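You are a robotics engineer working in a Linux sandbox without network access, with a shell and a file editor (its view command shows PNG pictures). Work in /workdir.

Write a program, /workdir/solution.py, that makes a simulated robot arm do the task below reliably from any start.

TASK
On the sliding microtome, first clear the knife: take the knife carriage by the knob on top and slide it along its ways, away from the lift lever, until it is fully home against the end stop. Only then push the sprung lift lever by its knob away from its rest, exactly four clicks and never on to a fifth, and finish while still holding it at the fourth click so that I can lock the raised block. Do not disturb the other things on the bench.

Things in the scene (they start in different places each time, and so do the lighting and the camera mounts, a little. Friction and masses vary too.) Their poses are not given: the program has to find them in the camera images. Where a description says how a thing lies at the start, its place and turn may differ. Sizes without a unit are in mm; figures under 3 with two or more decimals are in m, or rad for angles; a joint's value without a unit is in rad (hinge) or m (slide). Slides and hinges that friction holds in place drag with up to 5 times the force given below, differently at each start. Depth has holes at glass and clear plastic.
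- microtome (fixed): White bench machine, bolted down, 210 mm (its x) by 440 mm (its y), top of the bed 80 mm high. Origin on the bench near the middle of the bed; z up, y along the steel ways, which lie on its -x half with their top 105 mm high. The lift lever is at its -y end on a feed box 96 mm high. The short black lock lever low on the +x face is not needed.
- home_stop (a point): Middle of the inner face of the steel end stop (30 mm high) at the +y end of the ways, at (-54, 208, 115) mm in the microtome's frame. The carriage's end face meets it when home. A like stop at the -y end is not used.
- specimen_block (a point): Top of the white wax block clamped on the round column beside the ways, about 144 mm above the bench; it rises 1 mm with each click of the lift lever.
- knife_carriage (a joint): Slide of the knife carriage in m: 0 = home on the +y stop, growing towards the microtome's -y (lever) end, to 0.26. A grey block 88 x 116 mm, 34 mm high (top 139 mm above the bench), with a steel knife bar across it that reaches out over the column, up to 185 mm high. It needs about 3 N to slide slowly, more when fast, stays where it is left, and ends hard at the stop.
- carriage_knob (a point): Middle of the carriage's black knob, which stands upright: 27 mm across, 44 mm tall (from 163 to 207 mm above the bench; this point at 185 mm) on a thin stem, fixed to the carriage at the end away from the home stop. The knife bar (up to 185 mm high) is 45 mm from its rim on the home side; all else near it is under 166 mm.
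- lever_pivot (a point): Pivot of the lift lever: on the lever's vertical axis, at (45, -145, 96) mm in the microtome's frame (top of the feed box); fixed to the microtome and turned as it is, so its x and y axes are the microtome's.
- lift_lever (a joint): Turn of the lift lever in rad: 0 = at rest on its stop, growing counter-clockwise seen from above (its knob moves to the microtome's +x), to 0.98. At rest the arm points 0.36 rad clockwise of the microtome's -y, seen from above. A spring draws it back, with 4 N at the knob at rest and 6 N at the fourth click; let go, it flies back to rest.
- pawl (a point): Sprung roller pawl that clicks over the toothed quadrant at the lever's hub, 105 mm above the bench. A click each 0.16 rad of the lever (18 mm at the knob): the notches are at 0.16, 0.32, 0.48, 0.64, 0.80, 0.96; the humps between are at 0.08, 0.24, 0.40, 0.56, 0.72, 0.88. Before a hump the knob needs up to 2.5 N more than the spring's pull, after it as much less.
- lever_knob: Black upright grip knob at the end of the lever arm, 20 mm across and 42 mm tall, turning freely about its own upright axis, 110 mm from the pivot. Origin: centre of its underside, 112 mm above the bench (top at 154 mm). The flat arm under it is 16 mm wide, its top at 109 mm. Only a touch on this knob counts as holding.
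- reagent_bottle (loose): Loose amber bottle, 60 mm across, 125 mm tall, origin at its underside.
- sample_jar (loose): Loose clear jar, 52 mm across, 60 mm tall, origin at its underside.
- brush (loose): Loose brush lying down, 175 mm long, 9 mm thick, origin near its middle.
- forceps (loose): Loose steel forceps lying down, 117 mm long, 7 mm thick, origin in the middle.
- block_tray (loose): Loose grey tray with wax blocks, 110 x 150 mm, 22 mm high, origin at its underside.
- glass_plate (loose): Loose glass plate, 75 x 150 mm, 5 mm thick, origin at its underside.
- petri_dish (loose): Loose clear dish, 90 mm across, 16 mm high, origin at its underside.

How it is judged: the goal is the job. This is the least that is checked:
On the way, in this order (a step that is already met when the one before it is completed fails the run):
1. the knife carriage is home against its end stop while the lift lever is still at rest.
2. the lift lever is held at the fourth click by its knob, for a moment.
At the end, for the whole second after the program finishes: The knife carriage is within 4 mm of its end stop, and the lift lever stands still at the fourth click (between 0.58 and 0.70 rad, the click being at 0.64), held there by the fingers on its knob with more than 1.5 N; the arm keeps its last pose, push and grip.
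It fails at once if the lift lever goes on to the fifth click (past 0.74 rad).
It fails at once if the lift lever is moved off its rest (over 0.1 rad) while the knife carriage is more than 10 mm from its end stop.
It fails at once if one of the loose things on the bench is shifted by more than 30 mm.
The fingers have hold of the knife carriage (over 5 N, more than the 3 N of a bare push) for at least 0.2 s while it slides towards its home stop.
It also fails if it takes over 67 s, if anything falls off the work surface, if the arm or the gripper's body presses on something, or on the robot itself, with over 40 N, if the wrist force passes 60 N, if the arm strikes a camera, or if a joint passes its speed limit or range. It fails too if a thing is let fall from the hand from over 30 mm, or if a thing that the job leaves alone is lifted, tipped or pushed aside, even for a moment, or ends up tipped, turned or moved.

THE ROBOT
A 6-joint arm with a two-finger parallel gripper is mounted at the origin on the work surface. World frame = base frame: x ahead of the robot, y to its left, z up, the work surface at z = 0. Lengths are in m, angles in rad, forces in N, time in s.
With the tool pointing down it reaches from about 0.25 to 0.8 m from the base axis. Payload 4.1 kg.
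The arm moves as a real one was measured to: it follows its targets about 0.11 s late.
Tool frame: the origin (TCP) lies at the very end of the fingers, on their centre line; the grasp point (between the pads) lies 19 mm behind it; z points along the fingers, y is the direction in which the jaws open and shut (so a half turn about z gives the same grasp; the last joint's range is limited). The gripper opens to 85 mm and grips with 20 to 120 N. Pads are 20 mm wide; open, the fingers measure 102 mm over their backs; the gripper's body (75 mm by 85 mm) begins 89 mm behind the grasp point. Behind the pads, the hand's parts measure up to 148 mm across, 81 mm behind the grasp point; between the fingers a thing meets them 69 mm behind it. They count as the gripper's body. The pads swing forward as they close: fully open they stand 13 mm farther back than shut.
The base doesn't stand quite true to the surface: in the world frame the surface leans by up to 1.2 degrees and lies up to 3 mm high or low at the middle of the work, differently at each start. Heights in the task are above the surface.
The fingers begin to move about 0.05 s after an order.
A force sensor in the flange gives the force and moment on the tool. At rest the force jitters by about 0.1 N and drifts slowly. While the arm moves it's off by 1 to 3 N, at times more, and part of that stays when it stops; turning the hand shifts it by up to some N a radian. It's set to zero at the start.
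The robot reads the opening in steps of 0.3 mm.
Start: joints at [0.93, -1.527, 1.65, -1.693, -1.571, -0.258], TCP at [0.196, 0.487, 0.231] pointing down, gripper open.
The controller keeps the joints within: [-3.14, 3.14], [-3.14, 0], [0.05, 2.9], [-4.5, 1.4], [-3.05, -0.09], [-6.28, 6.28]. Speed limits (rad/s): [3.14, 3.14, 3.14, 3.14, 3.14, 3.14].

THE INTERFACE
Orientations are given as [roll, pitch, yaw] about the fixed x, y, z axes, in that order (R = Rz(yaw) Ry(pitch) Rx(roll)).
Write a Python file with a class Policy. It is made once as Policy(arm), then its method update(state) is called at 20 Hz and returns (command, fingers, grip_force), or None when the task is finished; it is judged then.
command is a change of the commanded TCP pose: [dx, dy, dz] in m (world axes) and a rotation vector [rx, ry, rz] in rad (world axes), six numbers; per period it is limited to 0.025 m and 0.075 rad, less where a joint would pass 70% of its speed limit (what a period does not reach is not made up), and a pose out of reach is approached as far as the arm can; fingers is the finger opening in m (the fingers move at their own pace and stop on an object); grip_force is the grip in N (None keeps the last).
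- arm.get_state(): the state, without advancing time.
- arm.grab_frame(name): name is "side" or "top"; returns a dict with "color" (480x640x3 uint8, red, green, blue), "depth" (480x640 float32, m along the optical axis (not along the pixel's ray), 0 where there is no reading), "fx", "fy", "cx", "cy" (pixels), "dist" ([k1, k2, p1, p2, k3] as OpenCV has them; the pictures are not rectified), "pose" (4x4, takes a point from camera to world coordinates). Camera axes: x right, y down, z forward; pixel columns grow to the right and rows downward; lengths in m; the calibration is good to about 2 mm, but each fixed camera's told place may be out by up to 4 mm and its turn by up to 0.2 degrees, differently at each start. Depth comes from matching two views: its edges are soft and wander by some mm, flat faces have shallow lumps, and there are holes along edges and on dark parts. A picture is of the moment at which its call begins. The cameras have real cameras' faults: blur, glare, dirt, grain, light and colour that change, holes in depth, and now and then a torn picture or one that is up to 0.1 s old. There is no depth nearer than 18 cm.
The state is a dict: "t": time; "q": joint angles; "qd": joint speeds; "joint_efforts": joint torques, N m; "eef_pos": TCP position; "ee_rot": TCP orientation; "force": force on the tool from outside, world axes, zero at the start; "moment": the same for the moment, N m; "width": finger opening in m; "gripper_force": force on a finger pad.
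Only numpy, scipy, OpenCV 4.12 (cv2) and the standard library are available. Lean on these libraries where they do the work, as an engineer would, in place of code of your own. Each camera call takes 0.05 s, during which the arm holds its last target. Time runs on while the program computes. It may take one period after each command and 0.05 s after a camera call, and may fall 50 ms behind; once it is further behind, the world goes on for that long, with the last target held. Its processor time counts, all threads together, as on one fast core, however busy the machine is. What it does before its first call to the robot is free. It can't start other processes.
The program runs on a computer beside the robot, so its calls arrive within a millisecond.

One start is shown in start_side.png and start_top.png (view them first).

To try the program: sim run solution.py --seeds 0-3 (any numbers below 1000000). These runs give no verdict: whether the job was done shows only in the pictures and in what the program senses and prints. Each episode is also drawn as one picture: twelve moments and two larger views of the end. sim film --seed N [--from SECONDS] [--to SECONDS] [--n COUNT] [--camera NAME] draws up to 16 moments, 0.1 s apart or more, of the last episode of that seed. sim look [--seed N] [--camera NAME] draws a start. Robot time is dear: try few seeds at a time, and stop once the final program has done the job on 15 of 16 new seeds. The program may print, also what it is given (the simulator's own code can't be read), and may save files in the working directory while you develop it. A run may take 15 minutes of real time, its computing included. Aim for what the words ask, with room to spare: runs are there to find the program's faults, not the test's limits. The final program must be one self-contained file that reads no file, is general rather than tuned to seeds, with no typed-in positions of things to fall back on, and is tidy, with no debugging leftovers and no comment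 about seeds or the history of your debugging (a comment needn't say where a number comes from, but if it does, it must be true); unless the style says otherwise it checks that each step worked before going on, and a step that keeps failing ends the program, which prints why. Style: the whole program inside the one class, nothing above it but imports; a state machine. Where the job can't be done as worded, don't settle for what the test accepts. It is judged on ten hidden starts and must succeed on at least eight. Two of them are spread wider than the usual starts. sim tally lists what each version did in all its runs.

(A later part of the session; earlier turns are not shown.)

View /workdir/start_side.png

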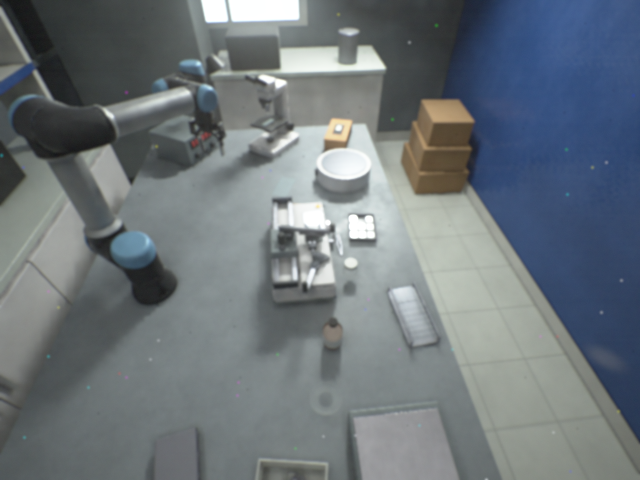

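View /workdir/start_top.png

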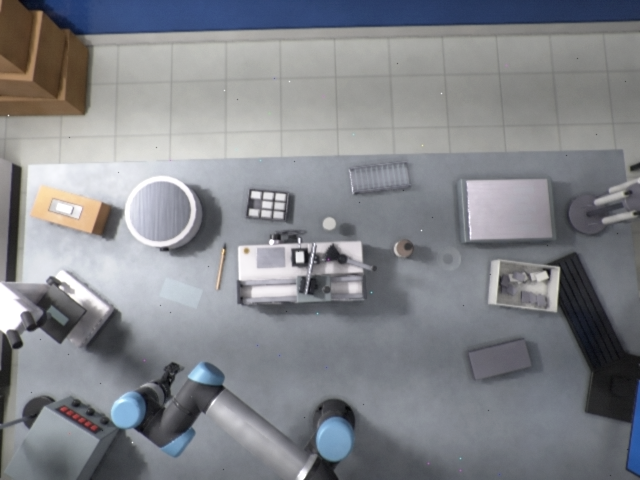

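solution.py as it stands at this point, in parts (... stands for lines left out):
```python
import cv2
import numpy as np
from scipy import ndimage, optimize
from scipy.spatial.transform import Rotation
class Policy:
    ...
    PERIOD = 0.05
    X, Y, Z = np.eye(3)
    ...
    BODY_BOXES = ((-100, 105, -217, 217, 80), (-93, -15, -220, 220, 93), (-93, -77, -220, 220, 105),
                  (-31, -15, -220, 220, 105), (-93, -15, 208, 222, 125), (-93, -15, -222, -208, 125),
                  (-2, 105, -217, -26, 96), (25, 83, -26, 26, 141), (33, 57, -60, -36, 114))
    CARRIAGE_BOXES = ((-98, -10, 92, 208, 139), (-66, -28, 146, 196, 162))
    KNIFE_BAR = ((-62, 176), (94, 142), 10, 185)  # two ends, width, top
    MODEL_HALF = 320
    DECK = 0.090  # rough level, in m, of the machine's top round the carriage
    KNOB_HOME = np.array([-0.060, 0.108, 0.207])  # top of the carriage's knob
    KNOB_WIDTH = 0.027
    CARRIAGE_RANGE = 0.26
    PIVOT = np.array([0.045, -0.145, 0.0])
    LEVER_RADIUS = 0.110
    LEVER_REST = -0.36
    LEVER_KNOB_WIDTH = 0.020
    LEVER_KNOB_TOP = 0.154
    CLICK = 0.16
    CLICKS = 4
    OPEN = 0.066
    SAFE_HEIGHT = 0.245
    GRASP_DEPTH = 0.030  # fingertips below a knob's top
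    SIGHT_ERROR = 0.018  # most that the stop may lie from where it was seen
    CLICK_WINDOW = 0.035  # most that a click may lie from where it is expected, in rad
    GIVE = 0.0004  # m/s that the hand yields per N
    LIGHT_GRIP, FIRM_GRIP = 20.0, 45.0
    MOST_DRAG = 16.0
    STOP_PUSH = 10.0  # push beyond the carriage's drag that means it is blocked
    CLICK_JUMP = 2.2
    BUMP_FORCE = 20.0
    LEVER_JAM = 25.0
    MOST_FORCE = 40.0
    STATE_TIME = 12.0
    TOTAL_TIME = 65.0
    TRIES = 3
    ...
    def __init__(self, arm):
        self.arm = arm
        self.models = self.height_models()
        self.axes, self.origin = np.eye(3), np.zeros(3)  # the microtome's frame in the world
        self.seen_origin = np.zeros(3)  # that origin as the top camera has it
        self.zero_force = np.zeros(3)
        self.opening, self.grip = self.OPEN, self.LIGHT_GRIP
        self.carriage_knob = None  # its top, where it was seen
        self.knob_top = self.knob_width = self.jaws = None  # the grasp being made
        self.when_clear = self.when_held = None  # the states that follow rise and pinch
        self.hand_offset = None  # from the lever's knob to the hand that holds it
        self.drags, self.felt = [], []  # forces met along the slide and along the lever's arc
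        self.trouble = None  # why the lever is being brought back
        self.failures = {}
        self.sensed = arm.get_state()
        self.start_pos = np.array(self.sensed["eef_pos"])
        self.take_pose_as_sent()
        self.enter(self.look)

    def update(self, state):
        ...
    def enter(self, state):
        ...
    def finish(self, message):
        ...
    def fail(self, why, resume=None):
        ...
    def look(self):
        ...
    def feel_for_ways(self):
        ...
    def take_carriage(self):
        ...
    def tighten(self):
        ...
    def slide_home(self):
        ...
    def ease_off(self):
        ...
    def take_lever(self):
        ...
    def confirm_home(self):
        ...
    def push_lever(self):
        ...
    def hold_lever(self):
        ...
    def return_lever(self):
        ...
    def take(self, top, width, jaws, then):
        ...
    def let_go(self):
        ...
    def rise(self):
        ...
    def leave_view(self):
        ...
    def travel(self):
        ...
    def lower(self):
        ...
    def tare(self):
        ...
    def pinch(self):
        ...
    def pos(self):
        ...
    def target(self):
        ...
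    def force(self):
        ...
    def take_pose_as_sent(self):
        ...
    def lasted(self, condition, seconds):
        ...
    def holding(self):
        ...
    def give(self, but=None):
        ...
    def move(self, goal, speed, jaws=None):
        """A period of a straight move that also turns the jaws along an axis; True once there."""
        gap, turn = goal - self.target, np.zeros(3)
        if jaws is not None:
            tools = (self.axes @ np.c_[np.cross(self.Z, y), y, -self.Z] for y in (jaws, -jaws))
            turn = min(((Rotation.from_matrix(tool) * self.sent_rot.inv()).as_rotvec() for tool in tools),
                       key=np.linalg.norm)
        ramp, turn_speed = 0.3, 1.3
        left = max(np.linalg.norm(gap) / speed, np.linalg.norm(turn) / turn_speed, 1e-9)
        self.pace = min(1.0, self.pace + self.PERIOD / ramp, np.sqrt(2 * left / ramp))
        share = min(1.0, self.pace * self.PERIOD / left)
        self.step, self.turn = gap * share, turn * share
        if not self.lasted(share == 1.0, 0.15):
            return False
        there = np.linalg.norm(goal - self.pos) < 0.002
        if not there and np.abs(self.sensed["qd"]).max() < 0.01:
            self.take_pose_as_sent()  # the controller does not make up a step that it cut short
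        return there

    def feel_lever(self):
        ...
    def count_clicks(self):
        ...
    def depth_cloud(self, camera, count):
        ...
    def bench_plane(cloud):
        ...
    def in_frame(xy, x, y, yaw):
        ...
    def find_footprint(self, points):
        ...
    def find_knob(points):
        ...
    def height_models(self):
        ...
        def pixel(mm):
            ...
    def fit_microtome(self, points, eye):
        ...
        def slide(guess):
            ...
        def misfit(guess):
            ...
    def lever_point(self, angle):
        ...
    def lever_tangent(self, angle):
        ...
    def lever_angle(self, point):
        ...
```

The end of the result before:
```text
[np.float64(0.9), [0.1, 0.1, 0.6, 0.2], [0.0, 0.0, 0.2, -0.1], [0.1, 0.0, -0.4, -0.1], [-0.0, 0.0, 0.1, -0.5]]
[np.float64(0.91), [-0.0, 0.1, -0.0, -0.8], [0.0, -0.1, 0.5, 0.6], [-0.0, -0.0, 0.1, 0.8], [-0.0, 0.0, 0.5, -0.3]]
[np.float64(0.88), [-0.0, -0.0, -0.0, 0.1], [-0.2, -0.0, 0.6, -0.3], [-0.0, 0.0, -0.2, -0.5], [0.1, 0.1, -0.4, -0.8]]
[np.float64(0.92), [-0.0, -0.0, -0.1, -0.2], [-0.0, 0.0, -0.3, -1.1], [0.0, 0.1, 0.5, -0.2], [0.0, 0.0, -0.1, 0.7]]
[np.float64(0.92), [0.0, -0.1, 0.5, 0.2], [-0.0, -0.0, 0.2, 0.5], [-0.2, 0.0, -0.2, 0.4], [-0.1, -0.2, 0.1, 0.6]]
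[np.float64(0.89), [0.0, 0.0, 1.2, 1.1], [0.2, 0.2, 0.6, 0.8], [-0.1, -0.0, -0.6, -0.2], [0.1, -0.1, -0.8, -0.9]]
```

```bash
cd /workdir; sed -i 's/ramp, turn_speed = 0.3, 1.3/ramp, turn_speed = 0.3, 1.2/; s/^        self.failures = {}$/        self.readings = []  # forces averaged for the sensor'"'"'s zero\n        self.failures = {}/' solution.py; cat solution.py; sim run solution.py --seeds 100-105
```

```text
import cv2
import numpy as np
from scipy import ndimage, optimize
from scipy.spatial.transform import Rotation


class Policy:
    """Slides the microtome's knife carriage home, then holds the lift lever at its fourth click.

    A height model of the microtome is fitted to the top camera's depth, and its place is then
    corrected by touch. Each state is a method that runs once a period and names the next state
    with enter(). Positions and forces are in the microtome's frame unless they say "world".
    """

    PERIOD = 0.05
    X, Y, Z = np.eye(3)

    # Height model: boxes (x0, x1, y0, y1, top) in mm, the carriage's as it stands at home.
    BODY_BOXES = ((-100, 105, -217, 217, 80), (-93, -15, -220, 220, 93), (-93, -77, -220, 220, 105),
                  (-31, -15, -220, 220, 105), (-93, -15, 208, 222, 125), (-93, -15, -222, -208, 125),
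                  (-2, 105, -217, -26, 96), (25, 83, -26, 26, 141), (33, 57, -60, -36, 114))
    CARRIAGE_BOXES = ((-98, -10, 92, 208, 139), (-66, -28, 146, 196, 162))
    KNIFE_BAR = ((-62, 176), (94, 142), 10, 185)  # two ends, width, top
    MODEL_HALF = 320
    DECK = 0.090  # rough level, in m, of the machine's top round the carriage

    KNOB_HOME = np.array([-0.060, 0.108, 0.207])  # top of the carriage's knob
    KNOB_WIDTH = 0.027
    CARRIAGE_RANGE = 0.26
    PIVOT = np.array([0.045, -0.145, 0.0])
    LEVER_RADIUS = 0.110
    LEVER_REST = -0.36
    LEVER_KNOB_WIDTH = 0.020
    LEVER_KNOB_TOP = 0.154
    CLICK = 0.16
    CLICKS = 4

    OPEN = 0.066
    SAFE_HEIGHT = 0.245
    GRASP_DEPTH = 0.030  # fingertips below a knob's top
    SIGHT_ERROR = 0.018  # most that the stop may lie from where it was seen
    CLICK_WINDOW = 0.035  # most that a click may lie from where it is expected, in rad
    GIVE = 0.0004  # m/s that the hand yields per N

    LIGHT_GRIP, FIRM_GRIP = 20.0, 45.0
    MOST_DRAG = 16.0
    STOP_PUSH = 10.0  # push beyond the carriage's drag that means it is blocked
    CLICK_JUMP = 2.2
    BUMP_FORCE = 20.0
    LEVER_JAM = 25.0
    MOST_FORCE = 40.0

    STATE_TIME = 12.0
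    TOTAL_TIME = 65.0
    TRIES = 3

    # ---------------------------------------------------------------- the state machine

    def __init__(self, arm):
        self.arm = arm
        self.models = self.height_models()
        self.axes, self.origin = np.eye(3), np.zeros(3)  # the microtome's frame in the world
        self.seen_origin = np.zeros(3)  # that origin as the top camera has it
        self.zero_force = np.zeros(3)
        self.opening, self.grip = self.OPEN, self.LIGHT_GRIP
        self.carriage_knob = None  # its top, where it was seen
        self.knob_top = self.knob_width = self.jaws = None  # the grasp being made
        self.when_clear = self.when_held = None  # the states that follow rise and pinch
        self.hand_offset = None  # from the lever's knob to the hand that holds it
        self.drags, self.felt = [], []  # forces met along the slide and along the lever's arc
        self.trouble = None  # why the lever is being brought back
        self.readings = []  # forces averaged for the sensor's zero
        self.failures = {}
        self.sensed = arm.get_state()
        self.start_pos = np.array(self.sensed["eef_pos"])
        self.take_pose_as_sent()
        self.enter(self.look)

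    def update(self, state):
        self.sensed = state
        self.step, self.turn = np.zeros(3), np.zeros(3)
        self.elapsed += self.PERIOD
        if self.state is None:
            return None
        if state["t"] > self.TOTAL_TIME:
            self.finish(f"Gave up in {self.state.__name__}: out of time.")
        elif self.elapsed > self.STATE_TIME:
            self.fail("it took too long")
        else:
            self.state()
        if self.state is None:
            return None
        step = self.axes @ self.step
        self.sent_pos = self.sent_pos + step
        self.sent_rot = Rotation.from_rotvec(self.turn) * self.sent_rot
        return np.r_[step, self.turn], self.opening, self.grip

    def enter(self, state):
        self.state = state
        self.elapsed = self.pace = 0.0
        self.streak = 0

    def finish(self, message):
        print(message)
        self.enter(None)

    def fail(self, why, resume=None):
        """Try again from `resume`, or from a fresh look; give up on a state that keeps failing."""
        name = self.state.__name__
        self.failures[name] = self.failures.get(name, 0) + 1
        self.step, self.turn = np.zeros(3), np.zeros(3)
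        if self.failures[name] >= self.TRIES:
            self.finish(f"Gave up in {name}: {why}.")
            return
        print(f"Trying again after {name}: {why}.")
        if resume:
            self.enter(resume)
        else:
            self.when_clear = self.leave_view
            self.enter(self.let_go)

    # ---------------------------------------------------------------- states: the job

    def look(self):
        cloud, eye = self.depth_cloud("top", 7)
        plane = self.bench_plane(cloud)
        if plane is None:
            return self.fail("the bench is not in sight", self.look)
        lean = Rotation.align_vectors([[-plane[0], -plane[1], 1]], [self.Z])[0].as_matrix()
        level = plane[2] * self.Z
        found = self.fit_microtome((cloud - level) @ lean, (eye - level) @ lean)
        if found is None:
            return self.fail("the microtome is not in sight", self.look)
        x, y, yaw, slide = found
        self.axes = lean @ Rotation.from_euler("z", yaw).as_matrix()
        self.origin = self.seen_origin = level + lean @ (x, y, 0)
        # Each camera has the bench's level a few mm out, so take their mean.
        side_plane = self.bench_plane(self.depth_cloud("side", 3)[0])
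        if side_plane is not None:
            apart = (side_plane - plane) @ (*self.origin[:2], 1)
            self.origin = self.origin + np.clip(apart / 2, -0.006, 0.006) * self.Z
        self.carriage_knob = self.KNOB_HOME - slide * self.Y
        self.enter(self.feel_for_ways)

    def feel_for_ways(self):
        """Pinch the carriage's knob across the ways, where it cannot move, to learn their line."""
        self.take(self.carriage_knob, self.KNOB_WIDTH, self.X, self.take_carriage)

    def take_carriage(self):
        """Take the knob again with the jaws along the ways, so that it cannot slip out."""
        self.origin = self.origin + self.axes[:, 0] * (self.pos[0] - self.KNOB_HOME[0])
        self.take(self.carriage_knob, self.KNOB_WIDTH, self.Y, self.tighten)

    def tighten(self):
        self.grip = self.FIRM_GRIP
        self.step = self.give()
        if self.elapsed > 0.4:
            self.drags = []
            self.enter(self.slide_home)

    def slide_home(self):
        """Slide until the carriage is blocked, creeping wherever the stop may be."""
        left = self.KNOB_HOME[1] - self.pos[1]
        push = -self.force[1]
        drag = np.median(self.drags) if len(self.drags) > 20 else self.MOST_DRAG
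        self.drags.append(push)
        near = abs(left) < self.SIGHT_ERROR
        if self.lasted(near and push > drag + self.STOP_PUSH, 0.1):
            self.enter(self.ease_off)
        elif np.linalg.norm(self.force) > self.MOST_FORCE:
            self.fail(f"the carriage jammed {1000 * left:.0f} mm from home")
        elif left < -self.SIGHT_ERROR or not self.holding():
            self.fail("the carriage's knob was lost or the stop was not met")
        else:
            fast = 2.5 * (self.KNOB_HOME[1] - self.target[1] - 0.4 * self.SIGHT_ERROR)
            speed = np.clip(min(fast, 0.06 * self.elapsed), 0.007, 0.055)
            self.step = self.Y * speed * self.PERIOD + self.give(self.Y)

    def ease_off(self):
        """Take most of the push off the stop; the hand then marks where home truly is."""
        self.step = self.give()
        if self.force[1] > -6.0:
            self.origin = self.origin + self.axes[:, :2] @ (self.pos - self.KNOB_HOME)[:2]
            self.enter(self.take_lever)

    def take_lever(self):
        top = self.lever_point(0.0) + self.LEVER_KNOB_TOP * self.Z
        self.take(top, self.LEVER_KNOB_WIDTH, self.X, self.confirm_home)

    def confirm_home(self):
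        """See that the carriage stayed home; if the arm hides it, the felt stop stands."""
        points = (self.depth_cloud("top", 3)[0] - self.seen_origin) @ self.axes
        knob = self.find_knob(points[(np.abs(points - self.KNOB_HOME)[:, :2] < (0.03, 0.1)).all(axis=1)])
        if knob is not None and self.KNOB_HOME[1] - knob[1] > 0.008:
            return self.fail("the carriage is seen short of its stop")
        # The hand has yielded to the spring, so the lever is on its rest: angles count from here.
        self.hand_offset = self.pos - self.lever_point(0.0)
        self.felt = []
        self.enter(self.push_lever)

    def push_lever(self):
        """Carry the knob along its arc, creeping at the end until the last click is felt."""
        angle, pull = self.feel_lever()
        self.felt.append((angle, pull))
        last = self.CLICKS * self.CLICK
        sent = self.lever_angle(self.target - self.hand_offset)
        if np.linalg.norm(self.force) > self.LEVER_JAM or not self.holding():
            self.trouble = "the lever jammed or its knob was lost"
            self.enter(self.return_lever)
        elif (angle > last and self.count_clicks() == self.CLICKS) or sent > last + self.CLICK_WINDOW:
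            self.enter(self.hold_lever)
        else:
            fast = 3 * (last - sent) * self.LEVER_RADIUS
            speed = np.clip(min(fast, 0.04 * self.elapsed), 0.004, 0.02)
            tangent = self.lever_tangent(sent)
            self.step = tangent * speed * self.PERIOD + self.give(tangent)

    def hold_lever(self):
        if self.elapsed < 1.0:
            return
        angle, pull = self.feel_lever()
        clicks = self.count_clicks()
        report = f"{clicks} clicks felt, lever at {angle:.3f} rad, pulling back with {pull:.1f} N"
        at_click = clicks == self.CLICKS and abs(angle - self.CLICKS * self.CLICK) < self.CLICK_WINDOW
        if at_click and self.holding() and pull > 1.5:
            self.finish(f"Done: carriage home, {report}.")
        else:
            self.trouble = report
            self.enter(self.return_lever)

    def return_lever(self):
        """Bring the lever back to its rest before letting go, so that it does not fly back."""
        sent = self.lever_angle(self.target - self.hand_offset)
        if sent < 0.01 or np.linalg.norm(self.force) > self.MOST_FORCE:
            return self.fail(self.trouble, self.take_lever)
        tangent = self.lever_tangent(sent)
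        self.step = -tangent * 0.03 * self.PERIOD + self.give(tangent)

    # ---------------------------------------------------------------- states: taking a knob

    def take(self, top, width, jaws, then):
        """Start the chain let_go, rise, travel, lower, tare, pinch, which ends in the state `then`."""
        self.knob_top, self.knob_width, self.jaws, self.when_held = top, width, jaws, then
        self.when_clear = self.travel
        self.enter(self.let_go)

    def let_go(self):
        self.opening, self.grip = self.OPEN, self.LIGHT_GRIP
        if self.lasted(self.sensed["width"] > self.OPEN - 0.005, 0.15):
            self.enter(self.rise)

    def rise(self):
        if self.move(np.r_[self.target[:2], self.SAFE_HEIGHT], 0.2):
            self.zero_force = np.array(self.sensed["force"])
            self.enter(self.when_clear)

    def leave_view(self):
        start = (self.start_pos - self.origin) @ self.axes
        if self.move(np.r_[start[:2], self.SAFE_HEIGHT], 0.35):
            self.enter(self.look)

    def travel(self):
        if np.linalg.norm(self.force) > self.MOST_FORCE:
            self.fail("the hand met something on the way")
        elif self.move(np.r_[self.knob_top[:2], self.SAFE_HEIGHT], 0.35, self.jaws):
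            self.zero_force = np.array(self.sensed["force"])
            self.enter(self.lower)

    def lower(self):
        if np.linalg.norm(self.force) > self.BUMP_FORCE:
            self.fail("the fingers met something on the way down")
        elif self.move(self.knob_top - self.GRASP_DEPTH * self.Z, 0.07):
            self.readings = []
            self.enter(self.tare)

    def tare(self):
        self.readings.append(self.sensed["force"])
        if len(self.readings) == 7:
            self.zero_force = np.mean(self.readings[-4:], axis=0)
            self.enter(self.pinch)

    def pinch(self):
        """Close slowly, the hand yielding to the pad that touches first, until centred on the knob."""
        aside = self.force @ self.jaws
        self.step = self.give(np.cross(self.jaws, self.Z))
        if self.holding():
            self.opening = 0.0
        elif abs(aside) < 3.0:
            self.opening = max(self.opening - 0.016 * self.PERIOD, 0.0)
        if self.sensed["width"] < self.knob_width - 0.008:
            self.fail("there is no knob between the fingers")
        elif self.lasted(self.holding() and abs(aside) < 1.0, 0.3):
            self.enter(self.when_held)

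    # ---------------------------------------------------------------- moving and feeling

    @property
    def pos(self):
        return (self.sensed["eef_pos"] - self.origin) @ self.axes

    @property
    def target(self):
        return (self.sent_pos - self.origin) @ self.axes

    @property
    def force(self):
        return (self.sensed["force"] - self.zero_force) @ self.axes

    def take_pose_as_sent(self):
        """Reset the running sum of commands (world frame) while the arm stands still."""
        self.sent_pos = np.array(self.sensed["eef_pos"])
        self.sent_rot = Rotation.from_euler("xyz", self.sensed["ee_rot"])

    def lasted(self, condition, seconds):
        self.streak = self.streak + 1 if condition else 0
        return self.streak >= round(seconds / self.PERIOD)

    def holding(self):
        return self.sensed["gripper_force"] > 12.0 and abs(self.sensed["width"] - self.knob_width) < 0.007

    def give(self, but=None):
        """A period's step that yields to the force, except along the direction `but`."""
        force = self.force if but is None else self.force - but * (self.force @ but)
        return force * self.GIVE * self.PERIOD

    def move(self, goal, speed, jaws=None):
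        """A period of a straight move that also turns the jaws along an axis; True once there."""
        gap, turn = goal - self.target, np.zeros(3)
        if jaws is not None:
            tools = (self.axes @ np.c_[np.cross(self.Z, y), y, -self.Z] for y in (jaws, -jaws))
            turn = min(((Rotation.from_matrix(tool) * self.sent_rot.inv()).as_rotvec() for tool in tools),
                       key=np.linalg.norm)
        ramp, turn_speed = 0.3, 1.2
        left = max(np.linalg.norm(gap) / speed, np.linalg.norm(turn) / turn_speed, 1e-9)
        self.pace = min(1.0, self.pace + self.PERIOD / ramp, np.sqrt(2 * left / ramp))
        share = min(1.0, self.pace * self.PERIOD / left)
        self.step, self.turn = gap * share, turn * share
        if not self.lasted(share == 1.0, 0.15):
            return False
        there = np.linalg.norm(goal - self.pos) < 0.002
        if not there and np.abs(self.sensed["qd"]).max() < 0.01:
            self.take_pose_as_sent()  # the controller does not make up a step that it cut short
        return there

    def feel_lever(self):
        """The held lever's angle, and how hard it pulls back along its arc."""
        angle = self.lever_angle(self.pos - self.hand_offset)
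        return angle, -self.force @ self.lever_tangent(angle)

    def count_clicks(self):
        """Notches that the pawl has reached: the pull fades towards each and jumps up at it."""
        angles, pulls = np.array(self.felt).T
        clicks = 0
        for notch in self.CLICK * np.arange(1, self.CLICKS + 2):
            near = pulls[np.abs(angles - notch) < self.CLICK_WINDOW]
            if len(near) and (near - np.minimum.accumulate(near)).max() > self.CLICK_JUMP:
                clicks += 1
        return clicks

    # ---------------------------------------------------------------- seeing

    def depth_cloud(self, camera, count):
        """World points from the median of several depth pictures, and the camera's place."""
        frames = [self.arm.grab_frame(camera) for _ in range(count)]
        stack = np.sort(np.dstack([f["depth"] for f in frames]), axis=2)
        readings = (stack > 0).sum(axis=2)
        rows, cols = np.nonzero(readings > count // 2)
        depth = stack[rows, cols, count - 1 - readings[rows, cols] // 2]
        f = frames[0]
        matrix = np.array([[f["fx"], 0, f["cx"]], [0, f["fy"], f["cy"]], [0, 0, 1]])
        pixels = np.c_[cols, rows].astype(float)[:, None]
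        rays = cv2.undistortPoints(pixels, matrix, np.asarray(f["dist"]))[:, 0]
        pose = np.asarray(f["pose"])
        return np.c_[rays * depth[:, None], depth] @ pose[:3, :3].T + pose[:3, 3], pose[:3, 3]

    @staticmethod
    def bench_plane(cloud):
        """(a, b, c) of the bench z = a x + b y + c, or None if too little of it shows."""
        points = cloud[::5]
        reach = np.hypot(points[:, 0], points[:, 1])
        points = points[(reach > 0.2) & (reach < 0.9) & (np.abs(points[:, 2]) < 0.035)]
        terms = np.c_[points[:, :2], np.ones(len(points))]
        flat = np.ones(len(points), bool)
        for tolerance in (0.015, 0.008, 0.005, 0.005):
            if flat.sum() < 500:
                return None
            plane = np.linalg.lstsq(terms[flat], points[flat, 2], rcond=None)[0]
            flat = np.abs(terms @ plane - points[:, 2]) < tolerance
        return plane

    @staticmethod
    def in_frame(xy, x, y, yaw):
        """Plan coordinates in a frame at (x, y) turned by yaw."""
        c, s = np.cos(yaw), np.sin(yaw)
        return (xy - (x, y)) @ np.array([[c, -s], [s, c]])

    def find_footprint(self, points):
        """Rough (x, y, yaw) of the raised patch most like the bed, good to a half turn."""
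        cell = 0.01
        edges = np.arange(-120, 121) * cell
        raised = points[(points[:, 2] > 0.06) & (points[:, 2] < 0.225)]
        filled = (np.histogram2d(raised[:, 0], raised[:, 1], (edges, edges))[0] > 1).astype(np.float32)
        centres = edges[:-1] + cell / 2
        in_reach = np.hypot(centres[:, None], centres) < 0.85
        grid = np.moveaxis(np.mgrid[-30:31, -30:31], 0, -1) * cell
        found = []
        for yaw in np.radians(np.arange(-90, 90, 4)):
            outside = (np.abs(self.in_frame(grid, 0, 0, yaw)) - (0.105, 0.220)).max(axis=-1)
            kernel = np.select([outside < 0, outside < 0.04], [1, -1]).astype(np.float32)
            score = cv2.filter2D(filled, -1, kernel, borderType=cv2.BORDER_CONSTANT) * in_reach
            _, best, _, (col, row) = cv2.minMaxLoc(score)
            found.append((best, centres[row], centres[col], yaw))
        return max(found)[1:]

    @staticmethod
    def find_knob(points):
        """Plan centre of the densest cluster at the height of the carriage knob's top, or None."""
        high = points[(points[:, 2] > 0.191) & (points[:, 2] < 0.225), :2][:1000]
        if len(high) == 0:
            return None
        close = np.linalg.norm(high[:, None] - high, axis=2) < 0.02
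        cluster = high[close[close.sum(axis=1).argmax()]]
        return cluster.mean(axis=0) if len(cluster) >= 8 else None

    def height_models(self):
        """Pictures (1 mm a pixel, rows along y) of the body's height and the carriage's over the deck."""
        half = self.MODEL_HALF
        body, carriage = np.zeros((2, 2 * half, 2 * half), np.float32)
        for picture, boxes in ((body, self.BODY_BOXES), (carriage, self.CARRIAGE_BOXES)):
            for x0, x1, y0, y1, top in boxes:
                picture[half + y0:half + y1 + 1, half + x0:half + x1 + 1] = top

        def pixel(mm):
            return tuple(int(round(v)) + half for v in mm[:2])

        lever_knob = pixel(1000 * self.lever_point(0.0))
        cv2.line(body, pixel(1000 * self.PIVOT), lever_knob, 109, 16)
        cv2.circle(body, lever_knob, 10, 154, -1)
        start, end, width, top = self.KNIFE_BAR
        cv2.line(carriage, pixel(start), pixel(end), top, width)
        cv2.circle(carriage, pixel(1000 * self.KNOB_HOME), 13, 207, -1)
        rise = np.maximum(carriage - 1000 * self.DECK, 0)
        # The camera's depth fattens and blurs every edge.
        return [cv2.GaussianBlur(cv2.dilate(picture, np.ones((5, 5))), (0, 0), 4) / 1000
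                for picture in (body, rise)]

    def fit_microtome(self, points, eye):
        """(x, y, yaw, carriage slide) from points whose z is the height over the bench, or None."""
        # Low points are drawn up their rays to the deck, so that soft edges stay in place.
        along = (eye[2] - np.maximum(points[:, 2], self.DECK)) / (eye[2] - points[:, 2])
        points = np.c_[eye[:2] + (points[:, :2] - eye[:2]) * along[:, None], points[:, 2]]
        x, y, yaw = self.find_footprint(points)
        local = self.in_frame(points[:, :2], x, y, yaw)
        near = (np.abs(local) < (0.135, 0.275)).all(axis=1) & (np.abs(points[:, 2] - 0.1) < 0.125)
        points = points[near]
        knob = self.find_knob(points)
        if knob is None:
            return None
        if self.in_frame(knob, x, y, yaw)[0] > 0:
            yaw += np.pi

        def slide(guess):
            return self.KNOB_HOME[1] - self.in_frame(knob, *guess)[1]

        def misfit(guess):
            col, row = (1000 * self.in_frame(points[:, :2], *guess) + self.MODEL_HALF).T
            body, rise = (ndimage.map_coordinates(model, [row + shift, col], float, order=1)
                          for model, shift in zip(self.models, (0, 1000 * slide(guess))))
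            return np.maximum(body, np.minimum(body, self.DECK) + rise) - points[:, 2]

        fit = optimize.least_squares(misfit, [x, y, yaw], loss="soft_l1", f_scale=0.008,
                                     x_scale=[1, 1, 6], max_nfev=40)
        matched = np.mean(np.abs(fit.fun) < 0.012)
        if matched < 0.68 or not -0.01 < slide(fit.x) < self.CARRIAGE_RANGE + 0.01:
            return None
        return (*fit.x, slide(fit.x))

    # ---------------------------------------------------------------- the lever's geometry

    def lever_point(self, angle):
        """Place of the lever's knob in plan at a lever angle."""
        bearing = self.LEVER_REST + angle
        return self.PIVOT + self.LEVER_RADIUS * np.array([np.sin(bearing), -np.cos(bearing), 0.0])

    def lever_tangent(self, angle):
        bearing = self.LEVER_REST + angle
        return np.array([np.cos(bearing), np.sin(bearing), 0.0])

    def lever_angle(self, point):
        """Lever angle at which its knob is nearest to a point."""
        x, y, _ = point - self.PIVOT
        return np.arctan2(x, -y) - self.LEVER_REST
seed 100: ran (44.55 s, 0.2 s of it while the program computed)
  peaks (forces smoothed over 0.04 s; joint_speed as a share of its limit): {'wrist_N': 23.72, 'joint_speed': 0.56}
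  printed:
    Done: carriage home, 4 clicks felt, lever at 0.646 rad, pulling back with 9.3 N.
seed 101: ran (37.92 s, 0.22 s of it while the program computed)
  peaks (forces smoothed over 0.04 s; joint_speed as a share of its limit): {'wrist_N': 27.28, 'joint_speed': 0.56}
  printed:
    Done: carriage home, 4 clicks felt, lever at 0.647 rad, pulling back with 9.0 N.
seed 102: ran (39.2 s, 0.2 s of it while the program computed)
  peaks (forces smoothed over 0.04 s; joint_speed as a share of its limit): {'wrist_N': 20.29, 'joint_speed': 0.56}
  printed:
    Done: carriage home, 4 clicks felt, lever at 0.645 rad, pulling back with 7.4 N.
seed 103: ran (39.68 s, 0.23 s of it while the program computed)
  peaks (forces smoothed over 0.04 s; joint_speed as a share of its limit): {'wrist_N': 19.73, 'joint_speed': 0.54}
  printed:
    Done: carriage home, 4 clicks felt, lever at 0.648 rad, pulling back with 8.4 N.
seed 104: ran (40.18 s, 0.23 s of it while the program computed)
  peaks (forces smoothed over 0.04 s; joint_speed as a share of its limit): {'wrist_N': 25.87, 'joint_speed': 0.54}
  printed:
    Done: carriage home, 4 clicks felt, lever at 0.647 rad, pulling back with 7.4 N.
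seed 105: ran (39.79 s, 0.24 s of it while the program computed)
  peaks (forces smoothed over 0.04 s; joint_speed as a share of its limit): {'wrist_N': 22.7, 'joint_speed': 0.38}
  printed:
    Done: carriage home, 4 clicks felt, lever at 0.647 rad, pulling back with 7.8 N.
seed 100 drawn, picture: /workdir/pics/film_20_100.png
seed 101 drawn, picture: /workdir/pics/film_20_101.png
seed 102 drawn, picture: /workdir/pics/film_20_102.png
seed 103 drawn, picture: /workdir/pics/film_20_103.png
seed 104 drawn, picture: /workdir/pics/film_20_104.png
seed 105 drawn, picture: /workdir/pics/film_20_105.png
6 run
```

```bash
cd /workdir; sim run solution.py --seeds 106-110 | grep -v drawn; sim run solution.py --seeds 111-115 | grep -v drawn; sim tally
python3 - <<'E'
import cv2,glob,numpy as np
T=[];S=[]
for n in range(100,116):
    im=cv2.imread(glob.glob(f'pics/film_*_{n}.png')[0])
    t=cv2.resize(im[800:1000,130:460],None,fx=1.4,fy=1.4,interpolation=cv2.INTER_CUBIC);cv2.putText(t,str(n),(5,20),0,.7,(0,0,255),2);T.append(t)
    S.append(cv2.resize(np.hstack([im[70:200,110:200],im[520:650,1010:1100]]),None,fx=2.6,fy=2.6,interpolation=cv2.INTER_CUBIC))
for n,A in(('ends',T),('ba',S)): cv2.imwrite(f'pics/{n}.png',np.vstack([np.hstack(A[i:i+4]) for i in range(0,16,4)]))
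E
```

View /workdir/pics/ends.png

View /workdir/pics/ba.png

```text
seed 106: ran (40.13 s, 0.23 s of it while the program computed)
  peaks (forces smoothed over 0.04 s; joint_speed as a share of its limit): {'wrist_N': 27.59, 'joint_speed': 0.54}
  printed:
    Done: carriage home, 4 clicks felt, lever at 0.648 rad, pulling back with 9.7 N.
seed 107: ran (41.44 s, 0.24 s of it while the program computed)
  peaks (forces smoothed over 0.04 s; joint_speed as a share of its limit): {'wrist_N': 28.25, 'joint_speed': 0.38}
  printed:
    Done: carriage home, 4 clicks felt, lever at 0.648 rad, pulling back with 8.5 N.
seed 108: ran (39.13 s, 0.23 s of it while the program computed)
  peaks (forces smoothed over 0.04 s; joint_speed as a share of its limit): {'wrist_N': 22.51, 'joint_speed': 0.59}
  printed:
    Done: carriage home, 4 clicks felt, lever at 0.648 rad, pulling back with 9.9 N.
seed 109: ran (42.88 s, 0.23 s of it while the program computed)
  peaks (forces smoothed over 0.04 s; joint_speed as a share of its limit): {'wrist_N': 27.19, 'joint_speed': 0.38}
  printed:
    Done: carriage home, 4 clicks felt, lever at 0.647 rad, pulling back with 8.9 N.
seed 110: ran (44.06 s, 0.31 s of it while the program computed)
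  peaks (forces smoothed over 0.04 s; joint_speed as a share of its limit): {'wrist_N': 26.66, 'joint_speed': 0.38}
  printed:
    Done: carriage home, 4 clicks felt, lever at 0.646 rad, pulling back with 7.6 N.
5 run
seed 111: ran (40.04 s, 0.19 s of it while the program computed)
  peaks (forces smoothed over 0.04 s; joint_speed as a share of its limit): {'wrist_N': 22.59, 'joint_speed': 0.56}
  printed:
    Done: carriage home, 4 clicks felt, lever at 0.649 rad, pulling back with 9.5 N.
seed 112: ran (38.13 s, 0.23 s of it while the program computed)
  peaks (forces smoothed over 0.04 s; joint_speed as a share of its limit): {'wrist_N': 20.75, 'joint_speed': 0.38}
  printed:
    Done: carriage home, 4 clicks felt, lever at 0.647 rad, pulling back with 7.4 N.
seed 113: ran (41.53 s, 0.23 s of it while the program computed)
  peaks (forces smoothed over 0.04 s; joint_speed as a share of its limit): {'wrist_N': 27.08, 'joint_speed': 0.38}
  printed:
    Done: carriage home, 4 clicks felt, lever at 0.648 rad, pulling back with 7.8 N.
seed 114: ran (41.32 s, 0.22 s of it while the program computed)
  peaks (forces smoothed over 0.04 s; joint_speed as a share of its limit): {'wrist_N': 26.17, 'joint_speed': 0.52}
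  printed:
    Done: carriage home, 4 clicks felt, lever at 0.647 rad, pulling back with 7.9 N.
seed 115: ran (38.49 s, 0.19 s of it while the program computed)
  peaks (forces smoothed over 0.04 s; joint_speed as a share of its limit): {'wrist_N': 19.56, 'joint_speed': 0.56}
  printed:
    Done: carriage home, 4 clicks felt, lever at 0.647 rad, pulling back with 8.9 N.
5 run
version 1, cap.py: 6 runs, on seeds 0-5; peak wrist force 0 N, highest fall 0 mm, largest shift of a thing to be left alone 0 mm
version 2, exp.py: 1 runs, on seeds 0; peak wrist force 32 N, highest fall 0 mm, largest shift of a thing to be left alone 0 mm
version 3, dev.py: 3 runs, on seeds 0-2; peak wrist force 28 N, highest fall 0 mm, largest shift of a thing to be left alone 0 mm
version 4, dev.py: 3 runs, on seeds 6-8; peak wrist force 27 N, highest fall 0 mm, largest shift of a thing to be left alone 0 mm
version 5, faults.py: 1 runs, on seeds 3; peak wrist force 23 N, highest fall 0 mm, largest shift of a thing to be left alone 0 mm
version 6, solution.py as it stands: 16 runs, on seeds 100-115; peak wrist force 28 N, highest fall 0 mm, largest shift of a thing to be left alone 0 mm
```

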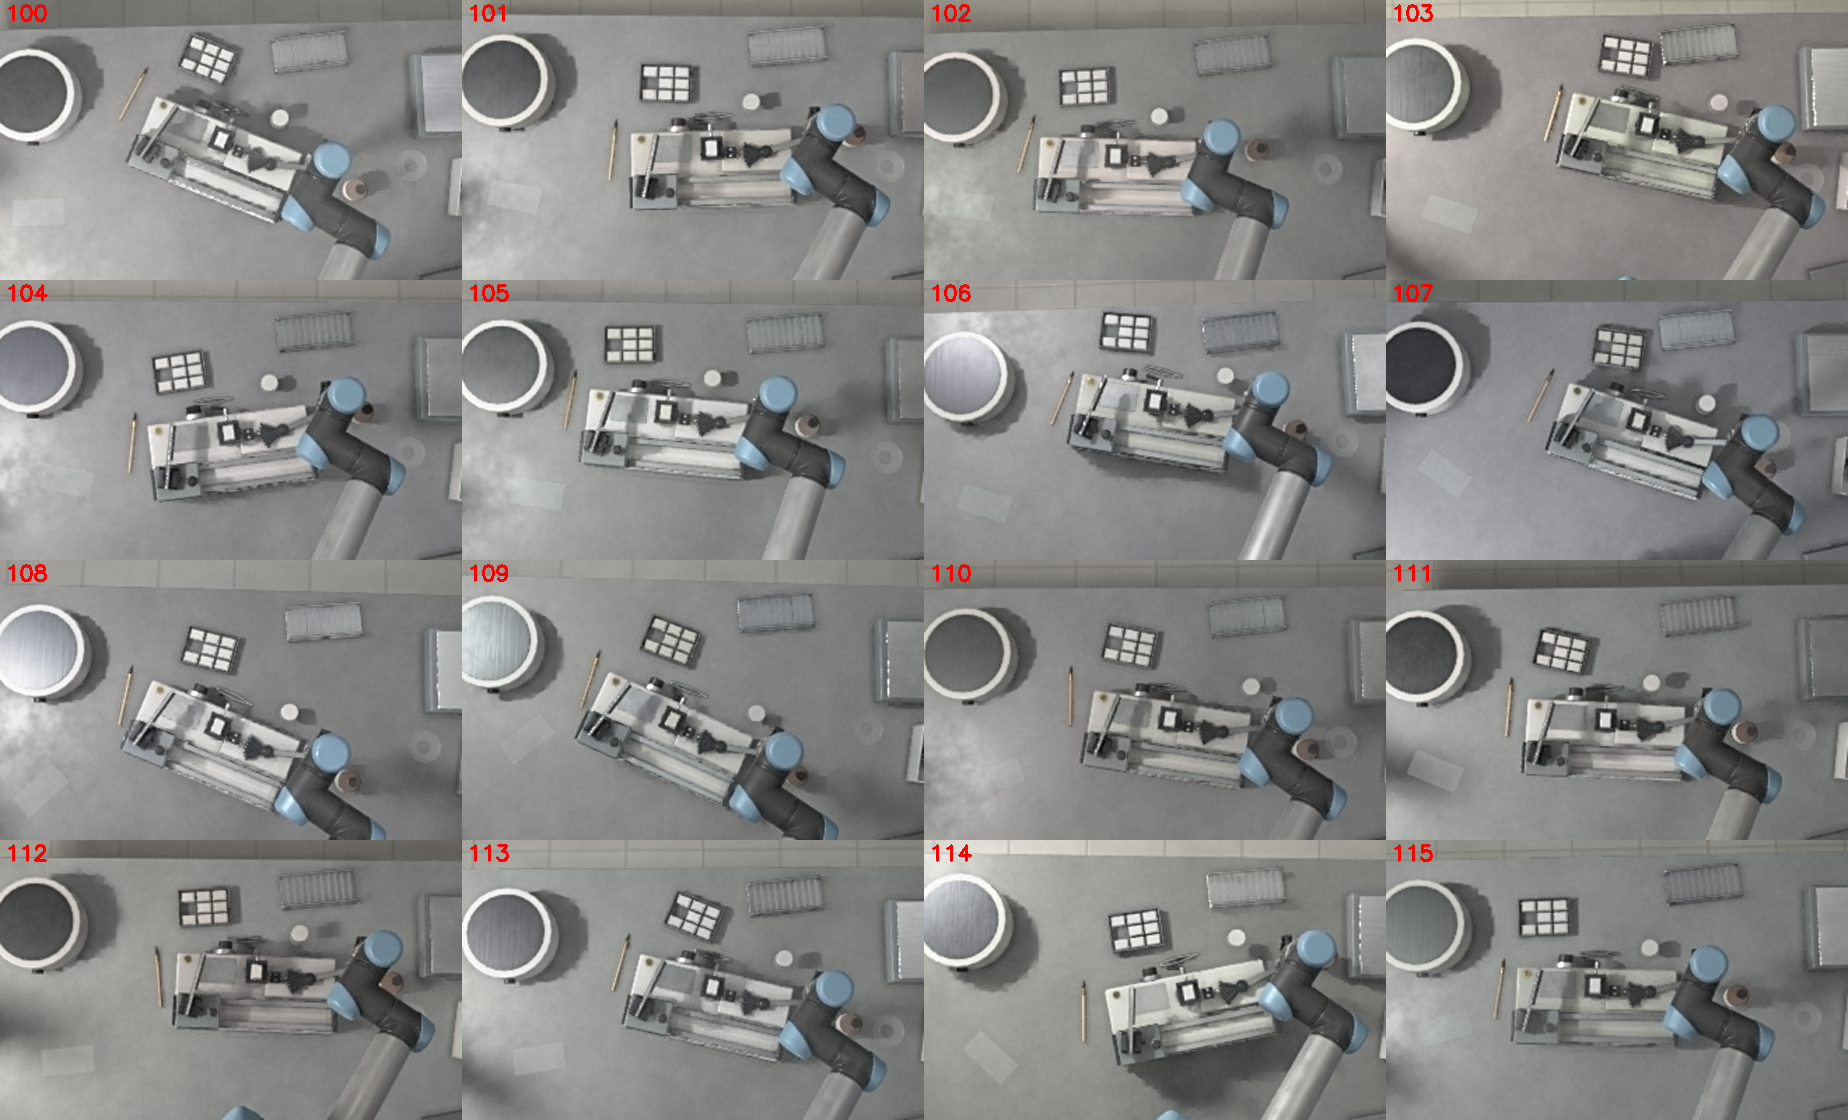

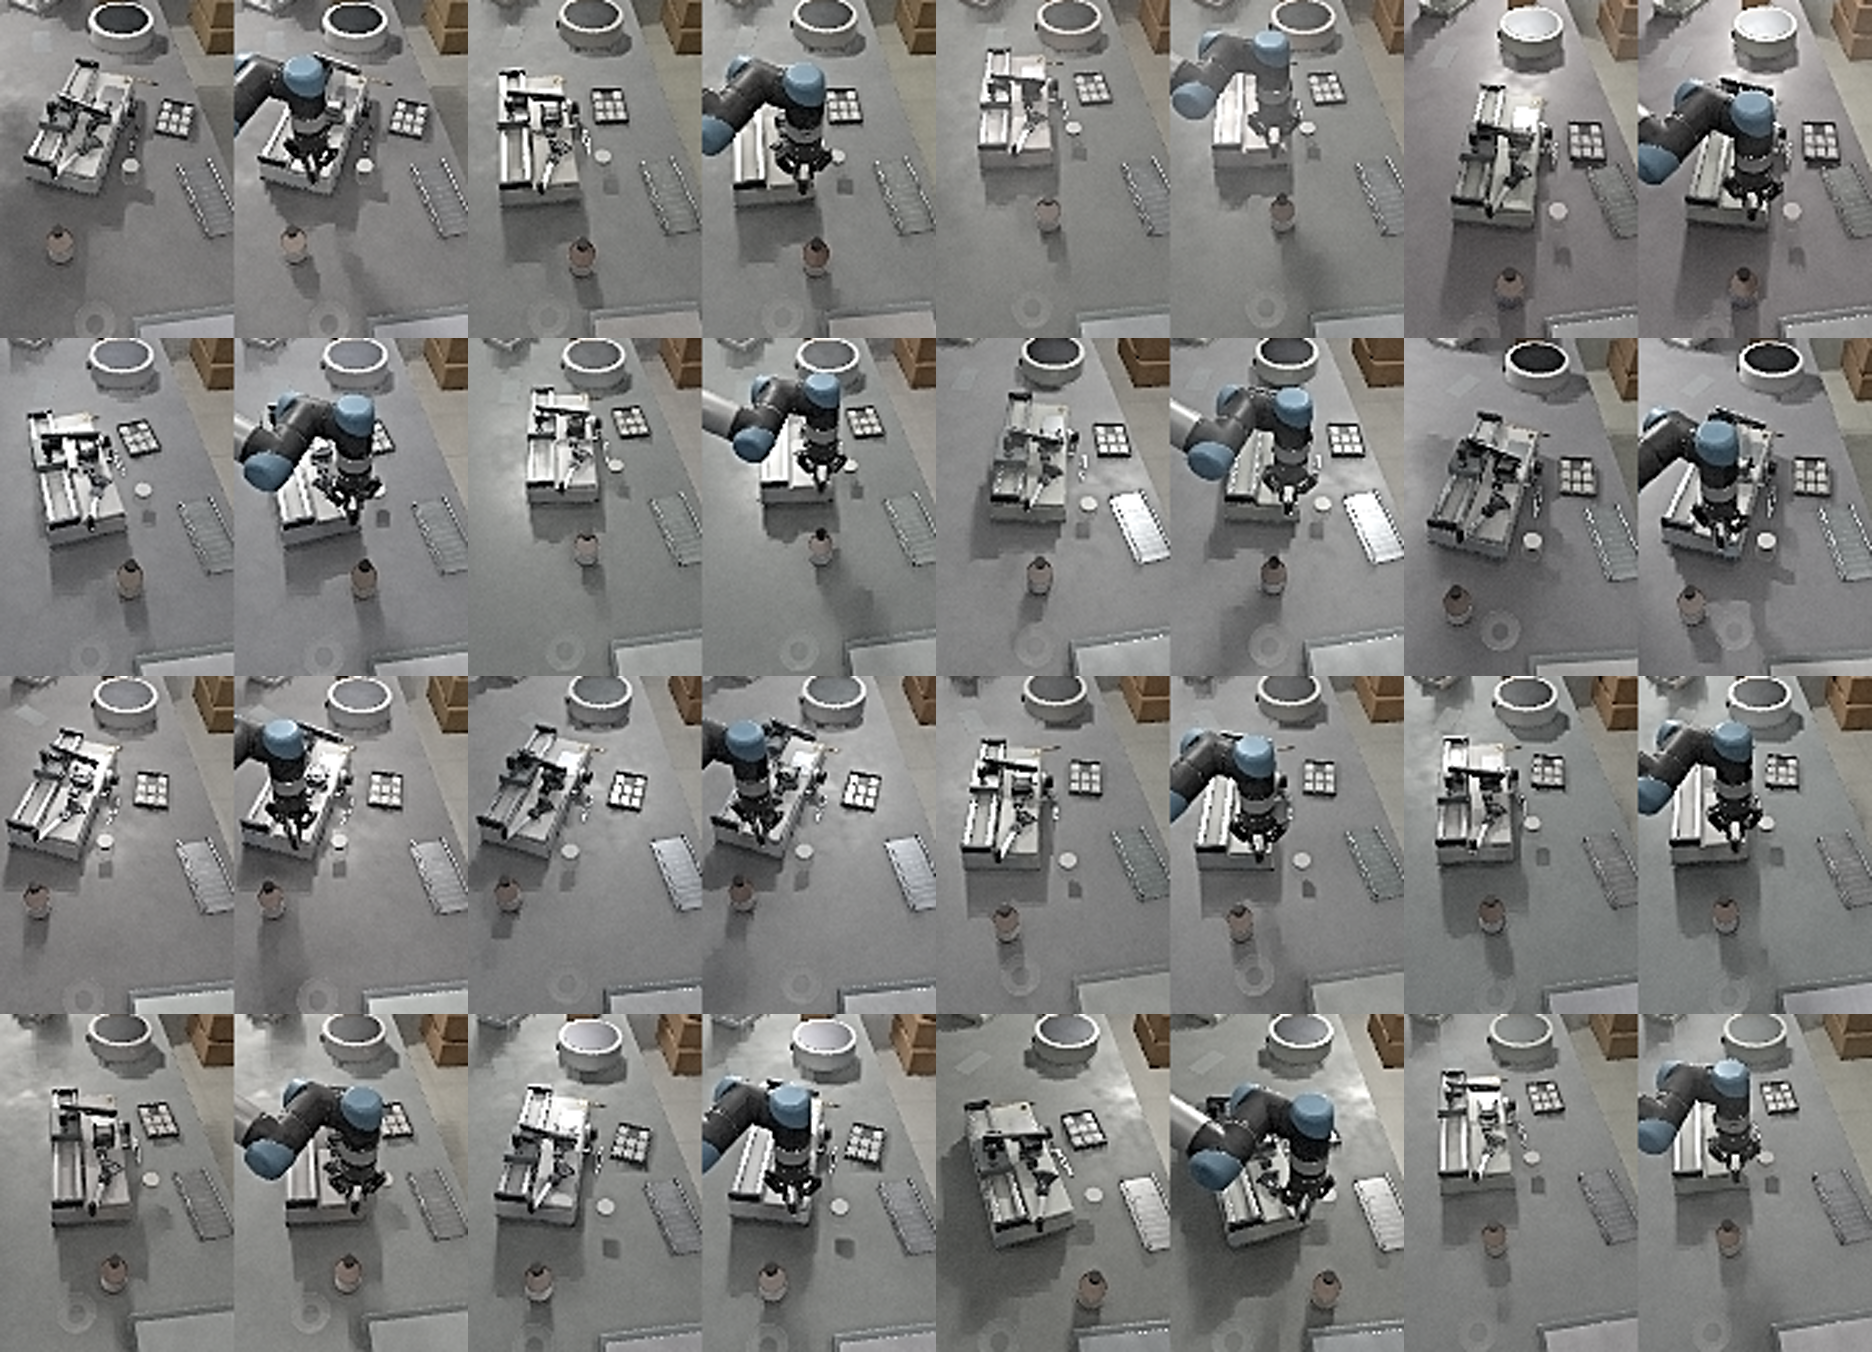

